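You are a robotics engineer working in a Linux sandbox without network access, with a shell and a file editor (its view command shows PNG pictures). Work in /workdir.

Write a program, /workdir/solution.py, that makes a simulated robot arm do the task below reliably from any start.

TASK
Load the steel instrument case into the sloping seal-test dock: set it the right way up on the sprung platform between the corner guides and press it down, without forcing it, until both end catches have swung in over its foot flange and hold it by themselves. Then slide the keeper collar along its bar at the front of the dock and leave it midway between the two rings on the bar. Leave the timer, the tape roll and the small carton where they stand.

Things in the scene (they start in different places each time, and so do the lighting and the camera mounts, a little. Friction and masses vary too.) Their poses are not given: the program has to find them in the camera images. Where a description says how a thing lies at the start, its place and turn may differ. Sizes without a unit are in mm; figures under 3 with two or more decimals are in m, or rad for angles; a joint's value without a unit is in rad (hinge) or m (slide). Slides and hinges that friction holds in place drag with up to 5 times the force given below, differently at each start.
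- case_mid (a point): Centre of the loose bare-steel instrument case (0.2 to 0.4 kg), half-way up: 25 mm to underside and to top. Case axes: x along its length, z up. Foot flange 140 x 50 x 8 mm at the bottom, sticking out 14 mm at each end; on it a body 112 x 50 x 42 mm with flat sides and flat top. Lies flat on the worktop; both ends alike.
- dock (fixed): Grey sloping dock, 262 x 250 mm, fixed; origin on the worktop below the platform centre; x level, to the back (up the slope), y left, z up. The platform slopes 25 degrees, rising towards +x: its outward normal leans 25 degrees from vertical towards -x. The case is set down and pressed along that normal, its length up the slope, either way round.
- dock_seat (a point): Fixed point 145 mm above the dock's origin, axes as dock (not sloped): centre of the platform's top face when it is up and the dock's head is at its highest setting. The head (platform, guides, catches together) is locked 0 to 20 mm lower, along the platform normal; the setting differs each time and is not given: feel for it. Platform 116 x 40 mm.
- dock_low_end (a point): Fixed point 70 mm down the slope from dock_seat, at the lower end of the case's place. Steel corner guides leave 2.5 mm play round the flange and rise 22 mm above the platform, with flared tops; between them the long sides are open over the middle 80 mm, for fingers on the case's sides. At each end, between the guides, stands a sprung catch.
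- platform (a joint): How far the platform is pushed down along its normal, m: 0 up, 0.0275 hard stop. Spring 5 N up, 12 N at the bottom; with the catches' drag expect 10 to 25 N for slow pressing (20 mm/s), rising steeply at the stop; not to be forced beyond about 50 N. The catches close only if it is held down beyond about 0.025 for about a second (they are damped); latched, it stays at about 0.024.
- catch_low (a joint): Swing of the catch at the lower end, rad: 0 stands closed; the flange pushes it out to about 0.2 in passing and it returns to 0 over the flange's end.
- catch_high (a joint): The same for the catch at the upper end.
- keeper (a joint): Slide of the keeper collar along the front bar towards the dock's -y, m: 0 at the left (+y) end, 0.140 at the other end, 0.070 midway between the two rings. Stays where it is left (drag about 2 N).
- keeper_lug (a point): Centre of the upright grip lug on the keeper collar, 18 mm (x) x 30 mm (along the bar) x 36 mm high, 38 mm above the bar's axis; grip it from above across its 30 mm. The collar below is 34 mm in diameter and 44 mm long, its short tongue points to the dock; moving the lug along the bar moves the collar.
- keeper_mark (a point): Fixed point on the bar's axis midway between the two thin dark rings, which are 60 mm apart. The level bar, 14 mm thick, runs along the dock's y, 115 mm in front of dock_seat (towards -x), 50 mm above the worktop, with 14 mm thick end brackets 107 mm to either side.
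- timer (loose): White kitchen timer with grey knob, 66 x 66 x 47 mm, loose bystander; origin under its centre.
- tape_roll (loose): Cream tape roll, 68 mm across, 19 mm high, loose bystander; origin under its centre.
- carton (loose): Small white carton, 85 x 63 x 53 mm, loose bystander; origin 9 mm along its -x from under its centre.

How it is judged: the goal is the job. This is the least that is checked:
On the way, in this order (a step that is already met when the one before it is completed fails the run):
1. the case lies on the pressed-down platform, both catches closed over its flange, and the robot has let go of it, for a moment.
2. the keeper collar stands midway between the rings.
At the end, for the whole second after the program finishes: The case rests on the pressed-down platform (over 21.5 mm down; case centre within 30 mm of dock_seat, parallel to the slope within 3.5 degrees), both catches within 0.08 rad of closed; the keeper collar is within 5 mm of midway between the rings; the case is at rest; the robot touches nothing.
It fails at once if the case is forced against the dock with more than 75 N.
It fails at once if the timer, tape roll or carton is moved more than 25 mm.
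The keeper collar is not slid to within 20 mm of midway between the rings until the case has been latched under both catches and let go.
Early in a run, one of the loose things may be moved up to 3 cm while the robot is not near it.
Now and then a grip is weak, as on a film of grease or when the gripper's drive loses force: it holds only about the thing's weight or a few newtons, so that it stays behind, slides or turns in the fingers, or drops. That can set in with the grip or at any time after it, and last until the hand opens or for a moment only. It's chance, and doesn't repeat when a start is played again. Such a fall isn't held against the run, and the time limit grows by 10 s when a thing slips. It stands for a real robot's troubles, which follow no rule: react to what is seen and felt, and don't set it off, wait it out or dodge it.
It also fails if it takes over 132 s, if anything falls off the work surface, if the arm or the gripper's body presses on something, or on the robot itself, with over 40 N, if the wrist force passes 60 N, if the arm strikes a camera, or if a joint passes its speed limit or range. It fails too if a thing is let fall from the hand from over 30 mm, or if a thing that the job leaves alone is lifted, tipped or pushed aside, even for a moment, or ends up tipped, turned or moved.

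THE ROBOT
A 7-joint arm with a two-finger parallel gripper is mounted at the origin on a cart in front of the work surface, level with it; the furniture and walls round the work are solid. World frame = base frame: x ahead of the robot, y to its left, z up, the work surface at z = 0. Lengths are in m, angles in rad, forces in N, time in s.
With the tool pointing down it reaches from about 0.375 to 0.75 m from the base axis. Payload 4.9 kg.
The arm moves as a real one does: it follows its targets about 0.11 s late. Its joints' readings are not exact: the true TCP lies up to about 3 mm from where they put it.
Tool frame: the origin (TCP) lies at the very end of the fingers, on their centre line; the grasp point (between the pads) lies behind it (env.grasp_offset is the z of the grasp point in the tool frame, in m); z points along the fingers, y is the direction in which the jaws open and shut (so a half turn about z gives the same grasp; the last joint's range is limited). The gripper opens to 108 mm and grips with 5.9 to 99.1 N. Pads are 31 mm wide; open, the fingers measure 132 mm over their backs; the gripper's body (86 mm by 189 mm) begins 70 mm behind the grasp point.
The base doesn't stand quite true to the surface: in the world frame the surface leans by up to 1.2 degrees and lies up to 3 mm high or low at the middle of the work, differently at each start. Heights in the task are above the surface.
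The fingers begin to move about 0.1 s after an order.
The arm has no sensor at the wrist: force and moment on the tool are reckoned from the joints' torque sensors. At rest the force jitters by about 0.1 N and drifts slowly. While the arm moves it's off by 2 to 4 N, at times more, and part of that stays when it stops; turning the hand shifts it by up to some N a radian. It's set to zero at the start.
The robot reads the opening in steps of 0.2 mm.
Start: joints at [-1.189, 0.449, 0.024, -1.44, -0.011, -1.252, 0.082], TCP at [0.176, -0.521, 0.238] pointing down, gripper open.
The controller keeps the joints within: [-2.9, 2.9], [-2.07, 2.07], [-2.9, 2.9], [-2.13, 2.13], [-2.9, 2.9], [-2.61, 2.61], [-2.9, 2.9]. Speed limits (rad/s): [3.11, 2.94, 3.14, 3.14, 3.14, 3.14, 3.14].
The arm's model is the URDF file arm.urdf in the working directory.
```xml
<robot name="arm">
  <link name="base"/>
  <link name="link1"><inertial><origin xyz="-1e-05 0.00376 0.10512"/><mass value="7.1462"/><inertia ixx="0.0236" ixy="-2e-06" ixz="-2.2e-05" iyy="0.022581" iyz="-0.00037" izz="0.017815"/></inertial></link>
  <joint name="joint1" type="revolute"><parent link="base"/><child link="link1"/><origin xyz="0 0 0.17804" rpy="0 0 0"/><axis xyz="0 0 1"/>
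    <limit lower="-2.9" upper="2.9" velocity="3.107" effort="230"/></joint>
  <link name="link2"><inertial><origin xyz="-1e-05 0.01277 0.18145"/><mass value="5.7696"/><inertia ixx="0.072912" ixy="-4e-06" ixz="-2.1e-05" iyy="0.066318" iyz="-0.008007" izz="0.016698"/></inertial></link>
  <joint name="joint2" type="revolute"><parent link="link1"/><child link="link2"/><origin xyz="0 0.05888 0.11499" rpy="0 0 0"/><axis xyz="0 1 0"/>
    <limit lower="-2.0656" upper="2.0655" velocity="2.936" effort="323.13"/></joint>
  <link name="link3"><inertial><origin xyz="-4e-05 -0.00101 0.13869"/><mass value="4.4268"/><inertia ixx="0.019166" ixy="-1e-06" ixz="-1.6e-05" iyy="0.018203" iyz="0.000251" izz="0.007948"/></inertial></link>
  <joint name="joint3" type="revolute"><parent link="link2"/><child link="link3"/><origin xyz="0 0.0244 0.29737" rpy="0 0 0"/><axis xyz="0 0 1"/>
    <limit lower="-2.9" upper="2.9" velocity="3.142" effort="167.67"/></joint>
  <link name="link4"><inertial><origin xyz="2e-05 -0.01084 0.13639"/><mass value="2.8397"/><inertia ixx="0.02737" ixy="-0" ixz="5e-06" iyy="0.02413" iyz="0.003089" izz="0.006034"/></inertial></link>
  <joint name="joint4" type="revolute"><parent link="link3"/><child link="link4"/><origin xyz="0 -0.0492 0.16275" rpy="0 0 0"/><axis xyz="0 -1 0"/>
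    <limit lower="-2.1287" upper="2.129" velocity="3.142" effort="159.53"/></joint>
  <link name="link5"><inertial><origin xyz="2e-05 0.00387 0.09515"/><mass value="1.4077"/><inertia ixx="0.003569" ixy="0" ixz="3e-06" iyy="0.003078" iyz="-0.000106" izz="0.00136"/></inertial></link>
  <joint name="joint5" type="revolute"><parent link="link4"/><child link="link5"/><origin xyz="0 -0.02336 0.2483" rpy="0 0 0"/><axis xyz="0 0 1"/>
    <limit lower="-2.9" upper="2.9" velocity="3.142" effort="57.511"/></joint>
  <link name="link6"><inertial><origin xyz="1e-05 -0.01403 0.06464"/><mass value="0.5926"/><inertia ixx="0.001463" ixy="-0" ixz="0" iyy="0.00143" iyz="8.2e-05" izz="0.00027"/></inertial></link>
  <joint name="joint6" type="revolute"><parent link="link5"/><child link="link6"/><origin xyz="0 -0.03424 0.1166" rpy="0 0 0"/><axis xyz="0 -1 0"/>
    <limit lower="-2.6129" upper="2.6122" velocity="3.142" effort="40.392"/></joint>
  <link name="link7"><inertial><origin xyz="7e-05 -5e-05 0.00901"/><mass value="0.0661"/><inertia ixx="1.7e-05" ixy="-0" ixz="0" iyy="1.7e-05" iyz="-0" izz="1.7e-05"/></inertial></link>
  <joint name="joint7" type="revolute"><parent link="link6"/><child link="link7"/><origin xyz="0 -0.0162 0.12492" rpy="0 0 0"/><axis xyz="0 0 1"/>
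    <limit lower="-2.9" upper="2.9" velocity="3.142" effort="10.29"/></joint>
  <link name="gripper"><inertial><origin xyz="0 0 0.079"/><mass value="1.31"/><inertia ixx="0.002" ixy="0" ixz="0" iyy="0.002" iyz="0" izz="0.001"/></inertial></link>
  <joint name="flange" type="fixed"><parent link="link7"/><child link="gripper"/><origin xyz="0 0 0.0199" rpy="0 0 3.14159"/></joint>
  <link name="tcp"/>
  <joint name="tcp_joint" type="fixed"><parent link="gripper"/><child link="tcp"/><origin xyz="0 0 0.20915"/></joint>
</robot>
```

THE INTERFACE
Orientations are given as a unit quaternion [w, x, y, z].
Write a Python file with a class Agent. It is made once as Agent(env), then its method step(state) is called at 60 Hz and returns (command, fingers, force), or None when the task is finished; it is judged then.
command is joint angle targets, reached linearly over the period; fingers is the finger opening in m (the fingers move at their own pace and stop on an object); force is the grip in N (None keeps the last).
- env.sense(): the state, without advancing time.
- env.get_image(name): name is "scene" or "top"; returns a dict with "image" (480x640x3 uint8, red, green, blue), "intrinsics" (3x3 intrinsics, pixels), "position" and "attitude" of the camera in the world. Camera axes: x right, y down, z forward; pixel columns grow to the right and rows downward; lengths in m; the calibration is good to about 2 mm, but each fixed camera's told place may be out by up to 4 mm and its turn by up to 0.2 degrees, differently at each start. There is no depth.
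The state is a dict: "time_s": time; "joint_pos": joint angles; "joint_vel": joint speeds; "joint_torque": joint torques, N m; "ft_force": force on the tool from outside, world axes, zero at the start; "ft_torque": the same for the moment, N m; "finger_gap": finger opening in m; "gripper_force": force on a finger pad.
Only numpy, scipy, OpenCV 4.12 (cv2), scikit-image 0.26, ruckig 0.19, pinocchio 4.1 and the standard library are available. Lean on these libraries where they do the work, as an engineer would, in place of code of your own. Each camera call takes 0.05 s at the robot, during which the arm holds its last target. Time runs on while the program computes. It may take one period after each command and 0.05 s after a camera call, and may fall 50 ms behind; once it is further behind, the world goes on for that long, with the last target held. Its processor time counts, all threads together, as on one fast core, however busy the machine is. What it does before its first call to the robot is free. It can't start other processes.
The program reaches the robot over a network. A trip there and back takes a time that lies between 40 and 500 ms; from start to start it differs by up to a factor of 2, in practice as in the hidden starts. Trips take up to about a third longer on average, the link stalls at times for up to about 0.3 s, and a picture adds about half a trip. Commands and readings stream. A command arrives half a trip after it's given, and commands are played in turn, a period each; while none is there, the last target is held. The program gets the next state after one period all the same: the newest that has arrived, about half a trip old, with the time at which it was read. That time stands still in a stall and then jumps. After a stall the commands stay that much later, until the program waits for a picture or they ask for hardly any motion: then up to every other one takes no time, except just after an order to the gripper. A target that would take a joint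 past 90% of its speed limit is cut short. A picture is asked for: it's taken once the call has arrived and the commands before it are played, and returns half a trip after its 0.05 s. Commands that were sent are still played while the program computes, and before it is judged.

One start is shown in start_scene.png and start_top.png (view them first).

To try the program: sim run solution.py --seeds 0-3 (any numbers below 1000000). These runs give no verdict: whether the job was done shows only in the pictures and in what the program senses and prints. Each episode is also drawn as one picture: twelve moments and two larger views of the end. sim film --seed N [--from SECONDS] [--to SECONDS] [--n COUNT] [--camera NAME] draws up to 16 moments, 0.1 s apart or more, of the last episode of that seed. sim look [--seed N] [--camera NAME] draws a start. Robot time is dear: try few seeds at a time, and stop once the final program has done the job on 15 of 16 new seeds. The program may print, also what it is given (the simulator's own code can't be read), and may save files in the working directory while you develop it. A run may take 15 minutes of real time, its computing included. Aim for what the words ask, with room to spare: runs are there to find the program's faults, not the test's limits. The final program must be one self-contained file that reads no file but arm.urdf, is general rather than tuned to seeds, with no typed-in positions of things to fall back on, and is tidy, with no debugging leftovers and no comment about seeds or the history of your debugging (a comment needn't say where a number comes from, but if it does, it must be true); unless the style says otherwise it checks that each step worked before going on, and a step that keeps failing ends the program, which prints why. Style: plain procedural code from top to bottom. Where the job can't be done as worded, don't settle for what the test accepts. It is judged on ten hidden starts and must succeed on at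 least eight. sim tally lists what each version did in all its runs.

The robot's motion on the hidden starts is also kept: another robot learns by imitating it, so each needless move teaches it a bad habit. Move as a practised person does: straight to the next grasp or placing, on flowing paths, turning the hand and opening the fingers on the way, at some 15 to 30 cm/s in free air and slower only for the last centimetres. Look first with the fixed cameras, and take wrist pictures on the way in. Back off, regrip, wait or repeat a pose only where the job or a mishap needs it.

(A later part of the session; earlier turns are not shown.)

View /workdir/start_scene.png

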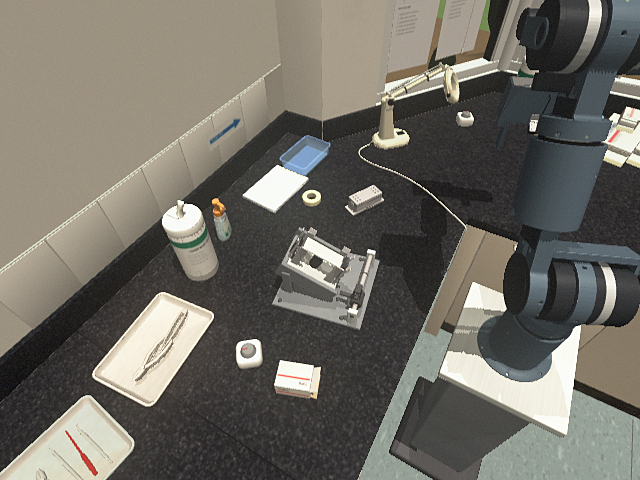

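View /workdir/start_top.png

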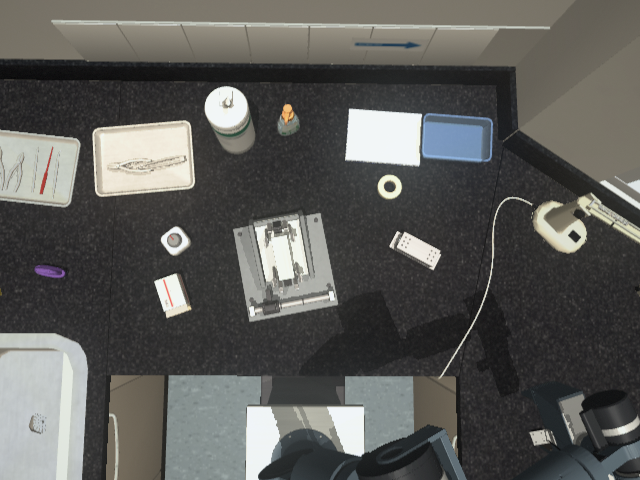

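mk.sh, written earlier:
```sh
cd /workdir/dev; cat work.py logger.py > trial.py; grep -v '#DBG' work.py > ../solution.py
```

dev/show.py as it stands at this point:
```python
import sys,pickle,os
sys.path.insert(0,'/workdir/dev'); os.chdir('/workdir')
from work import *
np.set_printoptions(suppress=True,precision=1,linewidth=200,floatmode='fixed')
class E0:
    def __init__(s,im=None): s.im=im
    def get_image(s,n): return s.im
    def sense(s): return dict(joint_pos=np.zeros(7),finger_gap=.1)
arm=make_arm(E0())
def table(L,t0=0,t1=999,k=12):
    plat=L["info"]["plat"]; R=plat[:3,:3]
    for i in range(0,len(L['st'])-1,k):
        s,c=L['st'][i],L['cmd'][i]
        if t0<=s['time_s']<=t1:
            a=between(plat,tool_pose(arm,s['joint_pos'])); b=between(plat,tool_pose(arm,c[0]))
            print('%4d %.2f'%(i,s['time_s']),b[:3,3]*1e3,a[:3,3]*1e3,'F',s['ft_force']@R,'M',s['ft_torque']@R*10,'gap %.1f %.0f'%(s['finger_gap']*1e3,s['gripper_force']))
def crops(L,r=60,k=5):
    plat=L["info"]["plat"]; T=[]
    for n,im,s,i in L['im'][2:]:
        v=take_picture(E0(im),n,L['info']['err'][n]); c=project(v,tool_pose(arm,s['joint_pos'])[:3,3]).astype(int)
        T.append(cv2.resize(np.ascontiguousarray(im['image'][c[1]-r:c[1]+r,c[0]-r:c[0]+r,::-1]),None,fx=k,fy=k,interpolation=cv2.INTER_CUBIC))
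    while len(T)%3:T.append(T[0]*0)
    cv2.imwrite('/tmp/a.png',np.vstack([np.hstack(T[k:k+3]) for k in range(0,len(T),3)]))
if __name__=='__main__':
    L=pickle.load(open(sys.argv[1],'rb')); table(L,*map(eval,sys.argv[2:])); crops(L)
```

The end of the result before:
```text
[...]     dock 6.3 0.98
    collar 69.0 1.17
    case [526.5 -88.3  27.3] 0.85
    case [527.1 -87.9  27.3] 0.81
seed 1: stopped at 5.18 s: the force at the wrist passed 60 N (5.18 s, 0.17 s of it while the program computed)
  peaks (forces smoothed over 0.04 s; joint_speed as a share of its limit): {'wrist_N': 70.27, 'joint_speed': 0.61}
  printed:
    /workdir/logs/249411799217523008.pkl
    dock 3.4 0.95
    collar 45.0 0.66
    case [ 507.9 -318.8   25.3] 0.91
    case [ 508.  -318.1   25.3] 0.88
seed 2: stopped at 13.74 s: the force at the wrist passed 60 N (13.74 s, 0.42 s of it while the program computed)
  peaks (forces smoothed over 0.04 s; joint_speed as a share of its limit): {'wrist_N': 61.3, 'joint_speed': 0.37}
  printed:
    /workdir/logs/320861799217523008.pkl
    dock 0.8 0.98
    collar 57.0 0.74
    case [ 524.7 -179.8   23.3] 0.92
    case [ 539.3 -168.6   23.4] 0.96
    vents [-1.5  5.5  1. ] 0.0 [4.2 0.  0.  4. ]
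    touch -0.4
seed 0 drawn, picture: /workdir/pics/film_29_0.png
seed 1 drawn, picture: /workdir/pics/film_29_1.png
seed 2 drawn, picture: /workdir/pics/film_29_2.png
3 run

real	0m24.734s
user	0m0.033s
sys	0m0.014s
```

```bash
cd /workdir; sim film --seed 0 --from 4.6 --to 5.4 --n 6; cp pics/part_*_0.png /tmp/b.png; ls pics logs; sim film --seed 1 --from 4.4 --to 5.2 --n 6
```

View /workdir/pics/film_29_1.png

View /tmp/b.png

```text
picture: /workdir/pics/part_1_0.png
logs:
1799217050833.pkl

pics:
film_26_0.png
film_26_1.png
film_29_0.png
film_29_1.png
film_29_2.png
look_1.png
part_0_3.png
part_1_0.png
picture: /workdir/pics/part_2_1.png
```

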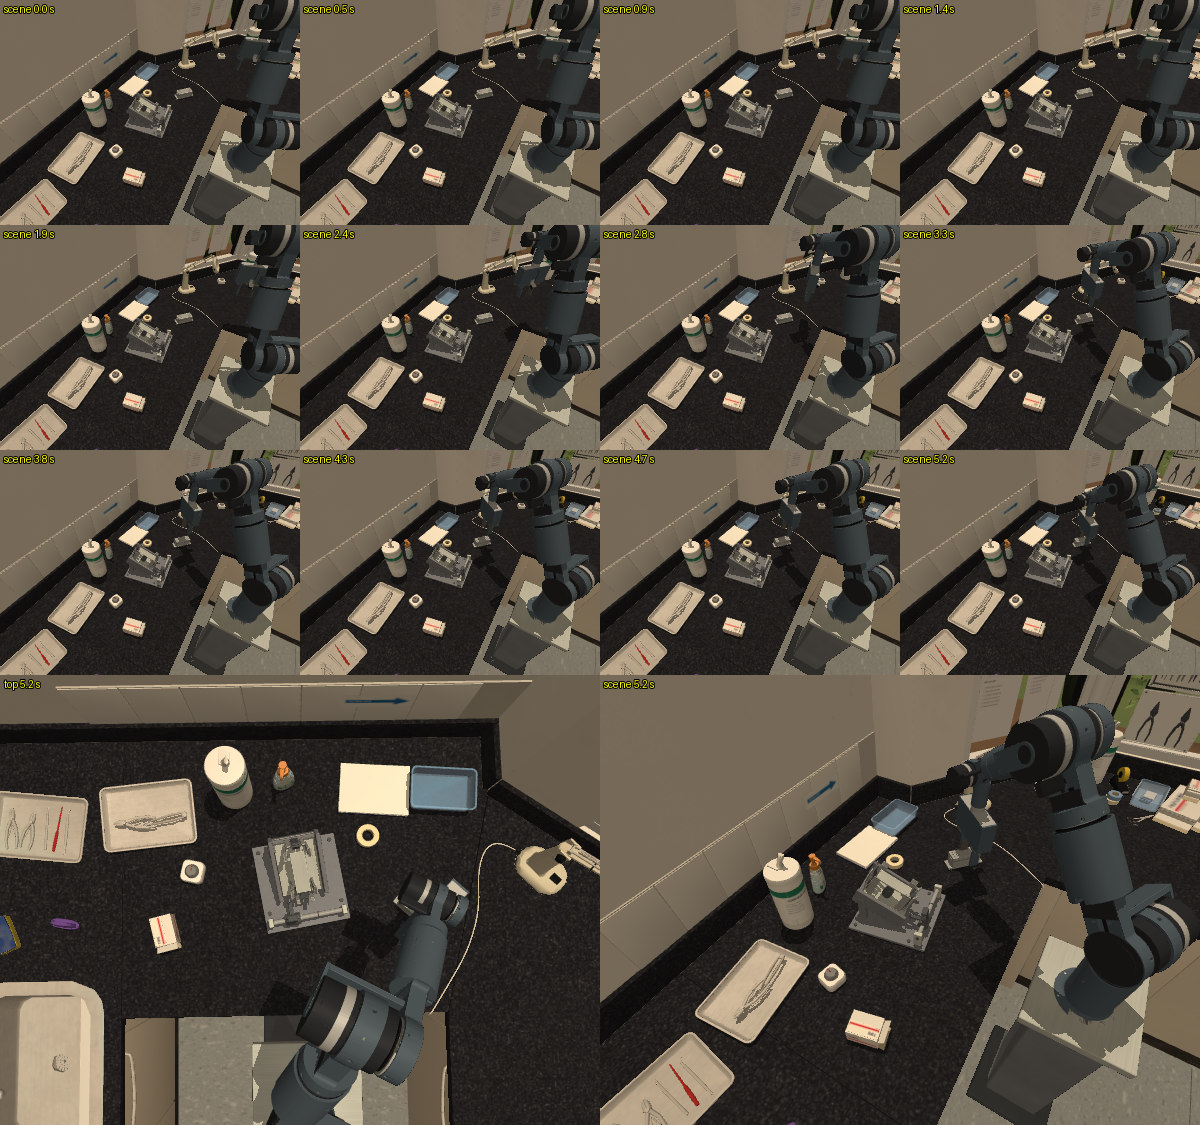

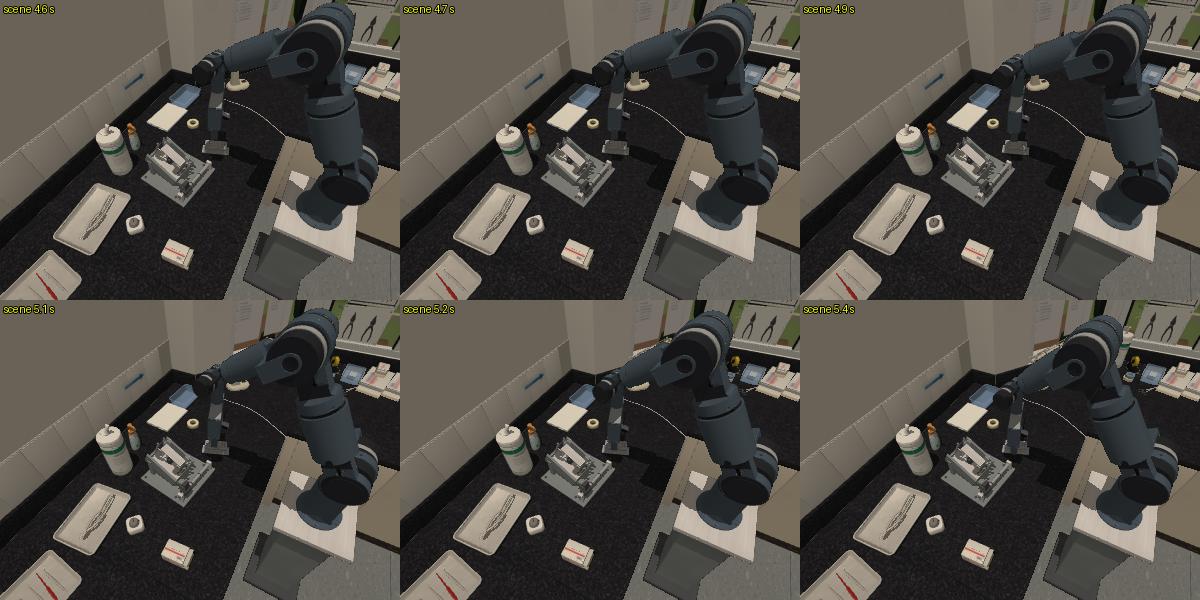

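```bash
cd /workdir/dev; cat > logger.py <<'E'

import pickle as _pk, os as _os
_Base=Agent
class _Env:
    def __init__(s,env,put): s.e=env;s.put=put;s.grasp_offset=env.grasp_offset
    def sense(s): return s.e.sense()
    def get_image(s,n):
        im=s.e.get_image(n); s.put('im',(n,im,s.e.sense(),0)); return im
class Agent(_Base):
    def __init__(s,env):
        name='/workdir/logs/%s.pkl'%_os.urandom(3).hex(); print(name); s.f=open(name,'wb'); s.sent=False
        super().__init__(_Env(env,s.put))
    def put(s,k,v): _pk.dump((k,v),s.f); s.f.flush()
    def step(s,st):
        r=super().step(st); s.put('st',st); s.put('cmd',r)
        if not s.sent and hasattr(s.arm,'info'): s.put('info',s.arm.info); s.sent=True
        return r
E
python3 - <<'E'
s=open('show.py').read()
s=s.replace("def table(","""def load(n):
    f=open('/workdir/logs/%s.pkl'%n,'rb'); L=dict(im=[],st=[],cmd=[],info=[])
    try:
        while 1: k,v=pickle.load(f); L[k].append(v)
    except Exception: pass
    L['info']=L['info'][0]; return L
def table(""").replace("pickle.load(open(sys.argv[1],'rb'))","load(sys.argv[1])")
open('show.py','w').write(s)
E
sh mk.sh; cd ..; sim run dev/trial.py --seeds 1-2 | tee /tmp/o; set -- $(grep -o '[0-9a-f]\{6\}.pkl' /tmp/o | cut -c1-6); python3 dev/show.py $2 9 20 6;  python3 dev/show.py $1 3.5 6 4
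```

```text
seed 1: stopped at 5.20 s: the force at the wrist passed 60 N (5.2 s, 0.19 s of it while the program computed)
  peaks (forces smoothed over 0.04 s; joint_speed as a share of its limit): {'wrist_N': 70.15, 'joint_speed': 0.61}
  printed:
    /workdir/logs/ac5759.pkl
    dock 3.4 0.95
    collar 45.0 0.66
    case [ 507.9 -318.8   25.3] 0.91
    case [ 508.  -318.1   25.3] 0.88
seed 2: stopped at 13.72 s: the force at the wrist passed 60 N (13.72 s, 0.33 s of it while the program computed)
  peaks (forces smoothed over 0.04 s; joint_speed as a share of its limit): {'wrist_N': 62.17, 'joint_speed': 0.37}
  printed:
    /workdir/logs/65886c.pkl
    dock 0.8 0.98
    collar 57.0 0.74
    case [ 524.7 -179.8   23.3] 0.92
    case [ 539.3 -168.6   23.4] 0.95
    vents [-1.5  5.5  1. ] 0.0 [4.2 0.  0.  3.9]
    touch -0.7
seed 1 drawn, picture: /workdir/pics/film_31_1.png
seed 2 drawn, picture: /workdir/pics/film_31_2.png
2 run
 414 9.48 [10.0 -0.0 65.3] [10.5  0.4 66.2] F [-1.5 -0.4 -1.6] M [-0.7  8.2 -0.1] gap 49.8 60
 420 9.61 [ 7.8 -1.5 60.6] [10.5  0.3 66.2] F [-1.5 -0.4 -1.4] M [-0.9  8.2 -0.1] gap 49.8 60
 426 9.62 [ 4.5 -3.6 52.2] [10.5  0.3 66.2] F [-1.5 -0.5 -1.4] M [-0.8  8.1 -0.1] gap 49.8 60
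 432 9.80 [ 2.2 -5.1 43.6] [10.5  0.3 66.1] F [-1.6 -0.4 -1.1] M [-0.9  8.1 -0.3] gap 49.8 60
 438 9.90 [ 1.6 -5.5 38.3] [10.2  0.1 65.7] F [-1.9 -0.4 -2.4] M [-0.2  8.1 -0.5] gap 49.8 60
 444 10.00 [ 1.5 -5.5 36.2] [10.0  0.0 64.5] F [-1.0  0.2 -0.5] M [-0.8  7.8  0.0] gap 49.8 60
 450 10.10 [ 1.5 -5.5 34.2] [ 7.8 -1.5 59.4] F [-0.2  0.6 -1.1] M [-0.6  8.3  0.6] gap 49.8 60
 456 10.20 [ 1.5 -5.5 32.2] [ 4.1 -4.2 50.7] F [-0.8  1.1 -0.9] M [-2.0  8.8  0.5] gap 49.8 60
 462 10.30 [ 1.5 -5.5 30.2] [ 1.3 -5.7 42.0] F [-0.8  0.6 -1.8] M [-1.9  8.9  0.7] gap 49.8 60
 468 10.35 [ 1.5 -5.5 28.2] [ 0.7 -5.8 38.9] F [-1.9  0.4 -1.9] M [-2.2  8.4 -0.3] gap 49.8 60
 474 10.49 [ 1.5 -5.5 26.2] [ 1.0 -4.9 35.5] F [-2.6 -0.6 -1.4] M [-0.8  7.7 -0.9] gap 50.0 20
 480 10.57 [ 1.5 -5.5 24.2] [ 1.5 -4.9 34.6] F [-2.1 -0.4 -0.9] M [-1.2  7.7 -0.6] gap 50.0 20
 486 10.69 [ 1.5 -5.5 22.2] [ 1.7 -5.2 32.3] F [-0.5  1.2 -1.0] M [-1.7  8.5  0.4] gap 50.0 20
 492 10.80 [ 1.5 -5.5 20.2] [ 1.6 -5.4 30.0] F [-1.0  0.4 -0.5] M [-1.9  8.4  0.1] gap 50.0 20
 498 10.90 [ 1.5 -5.5 18.2] [ 1.5 -5.6 27.9] F [-0.9 -0.1 -1.2] M [-1.1  8.3  0.4] gap 50.0 20
 504 10.99 [ 1.5 -5.5 16.2] [ 1.4 -5.7 26.0] F [-0.9 -0.7 -1.2] M [-1.0  8.4  0.2] gap 50.0 20
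 510 11.08 [ 1.5 -5.5 14.2] [ 1.4 -5.8 24.1] F [-0.7  0.6 -0.9] M [-1.6  8.4  0.4] gap 50.0 20
 516 11.14 [ 1.5 -5.5 12.2] [ 1.3 -5.9 23.0] F [-1.6  1.1 -0.8] M [-2.0  8.1 -0.5] gap 50.0 20
 522 11.29 [ 1.5 -5.5 10.2] [ 1.2 -6.0 19.9] F [-0.8  0.6  0.1] M [-3.5  8.5  0.5] gap 50.0 20
 528 11.38 [ 1.5 -5.5  8.2] [ 1.1 -6.0 18.2] F [-1.7 -1.2 -0.2] M [-3.9  8.4  0.4] gap 50.0 20
 534 11.50 [ 1.5 -5.5  6.2] [ 1.3 -6.0 15.8] F [-1.3 -2.1 -0.6] M [-4.9  8.7  1.2] gap 49.8 45
 540 11.53 [ 1.5 -5.5  4.2] [ 1.3 -6.0 15.1] F [-1.7 -1.5 -0.9] M [-5.4  8.4  0.8] gap 49.8 45
 546 11.70 [ 1.5 -5.5  2.2] [ 1.3 -5.9 11.8] F [-2.3 -3.0  4.8] M [-6.3  9.2  1.8] gap 49.8 45
 552 11.80 [ 1.5 -5.5  0.2] [ 1.4 -6.0 10.0] F [-2.7 -1.9  8.6] M [-8.0 12.2  3.0] gap 49.8 45
 558 11.90 [ 1.5 -5.5 -1.8] [ 0.9 -5.9  8.2] F [-7.1 -1.8 14.1] M [-6.3 17.7  2.1] gap 49.8 45
 564 11.97 [ 1.4 -5.5 -3.8] [ 0.4 -6.0  6.9] F [-9.7 -1.4 17.0] M [-5.4 22.4  2.1] gap 49.8 45
 570 12.03 [ 1.3 -5.5 -5.8] [-0.1 -6.0  5.8] F [-11.7  -1.6  19.1] M [-4.0 26.8  2.2] gap 49.8 45
 576 12.20 [ 1.1 -5.5 -7.2] [-1.3 -6.0  2.4] F [-17.9  -0.1  32.0] M [-1.7 36.4  1.4] gap 49.8 45
 582 12.30 [ 0.8 -5.5 -7.0] [-1.5 -5.9  0.9] F [-19.4   0.8  40.9] M [-1.3 42.1  1.8] gap 49.8 45
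 588 12.40 [ 0.5 -5.5 -6.6] [-1.8 -5.9 -0.9] F [-20.8   0.4  43.4] M [-2.0 44.7  2.0] gap 49.8 45
 594 12.49 [ 0.2 -5.5 -6.6] [-2.1 -5.9 -2.8] F [-21.7  -0.0  38.6] M [-1.4 44.7  1.7] gap 49.8 45
 600 12.60 [-0.1 -5.5 -6.6] [-2.5 -5.9 -5.1] F [-22.3  -0.1  38.4] M [-0.8 45.0  1.5] gap 49.8 45
 606 12.62 [-0.4 -5.5 -6.6] [-2.5 -5.9 -5.5] F [-22.0  -0.2  39.3] M [-2.8 44.3  1.3] gap 49.8 45
 612 12.72 [-0.8 -5.5 -6.4] [-2.7 -5.8 -6.3] F [-21.2  -1.9  40.6] M [-5.9 43.0  2.6] gap 49.8 45
 618 12.88 [-1.0 -5.5 -6.4] [-2.7 -5.9 -6.3] F [-18.7  -1.2  32.5] M [-3.9 38.4  3.2] gap 49.8 45
 624 12.99 [-1.3 -5.5 -7.7] [-2.7 -5.9 -6.2] F [-16.8  -1.6  27.5] M [-4.5 35.8  3.5] gap 49.8 45
 630 13.09 [-1.5 -5.5 -9.5] [-2.7 -5.8 -6.2] F [-15.4  -1.9  22.8] M [-4.7 33.2  3.7] gap 49.8 45
 636 13.18 [ -1.7  -5.5 -11.5] [-2.7 -5.8 -6.2] F [-14.4  -2.2  22.5] M [-5.1 31.5  3.8] gap 49.8 45
 642 13.28 [ -1.8  -5.5 -13.5] [-2.7 -5.8 -6.1] F [-12.7  -2.2  19.2] M [-5.9 29.2  3.7] gap 49.8 45
 648 13.36 [ -2.0  -5.5 -14.7] [-2.7 -5.9 -6.1] F [-13.0  -2.0  24.9] M [-5.7 30.5  3.7] gap 49.8 45
 654 13.50 [ -2.2  -5.5 -14.7] [-2.9 -5.8 -6.9] F [-17.4  -1.4  38.1] M [-5.5 34.8  2.9] gap 49.8 45
 136 4.02 [-158.5 -305.6   88.3] [-158.4 -305.9   88.8] F [ 1.0  6.8 -0.2] M [ 3.9 -0.7  3.7] gap 78.1 0
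 140 4.08 [-158.9 -305.6   87.4] [-158.4 -305.9   88.8] F [ 0.9  6.9 -0.4] M [ 3.8 -0.6  3.8] gap 78.1 0
 144 4.15 [-160.2 -305.5   84.6] [-158.4 -305.9   88.8] F [ 0.9  6.9 -0.4] M [ 3.9 -0.5  3.8] gap 78.1 0
 148 4.20 [-162.7 -305.4   79.1] [-158.5 -305.9   88.7] F [ 0.8  6.6 -0.4] M [ 3.7 -0.6  3.6] gap 78.1 0
 152 4.22 [-166.5 -305.3   70.9] [-158.5 -305.9   88.7] F [ 0.6  6.6 -0.4] M [ 3.8 -0.4  3.7] gap 78.1 0
 156 4.28 [-171.4 -305.2   60.3] [-158.5 -305.9   88.6] F [ 0.6  6.9 -0.2] M [ 3.9 -0.5  3.8] gap 78.1 0
 160 4.33 [-176.9 -305.1   48.5] [-158.5 -305.9   88.6] F [ 0.5  6.8 -0.1] M [ 3.9 -0.5  3.9] gap 78.1 0
 164 4.38 [-182.5 -305.0   36.4] [-158.5 -305.8   88.5] F [ 0.1  7.0 -0.4] M [ 4.0 -0.1  4.1] gap 78.1 0
 168 4.45 [-188.1 -305.0   24.3] [-158.5 -305.7   88.4] F [-0.0  6.2 -0.1] M [ 3.6 -0.2  3.6] gap 78.1 0
 172 4.61 [-193.8 -304.9   12.2] [-160.0 -305.8   84.3] F [1.4 5.4 3.2] M [ 3.8 -2.4  2.9] gap 78.1 0
 176 4.67 [-199.4 -304.9    0.1] [-162.4 -305.8   78.8] F [2.0 5.8 2.2] M [ 3.8 -2.0  3.1] gap 78.1 0
 180 4.75 [-204.9 -304.8  -11.7] [-166.8 -305.7   69.3] F [2.4 5.4 2.6] M [ 3.7 -2.7  2.6] gap 78.1 0
 184 4.82 [-209.8 -304.8  -22.3] [-172.0 -305.4   58.6] F [1.8 4.8 1.3] M [ 3.0 -1.7  2.4] gap 78.1 0
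 188 4.86 [-213.7 -304.8  -30.7] [-175.4 -305.2   51.3] F [1.7 4.8 0.6] M [ 3.1 -1.5  2.4] gap 78.1 0
 192 4.92 [-216.3 -304.8  -36.2] [-181.3 -304.9   39.2] F [1.1 5.0 0.7] M [ 3.2 -1.3  2.5] gap 78.1 0
 196 5.02 [-217.6 -304.8  -39.0] [-189.0 -304.5   22.9] F [3.0 5.9 1.8] M [ 4.1 -3.2  2.5] gap 78.1 0
```

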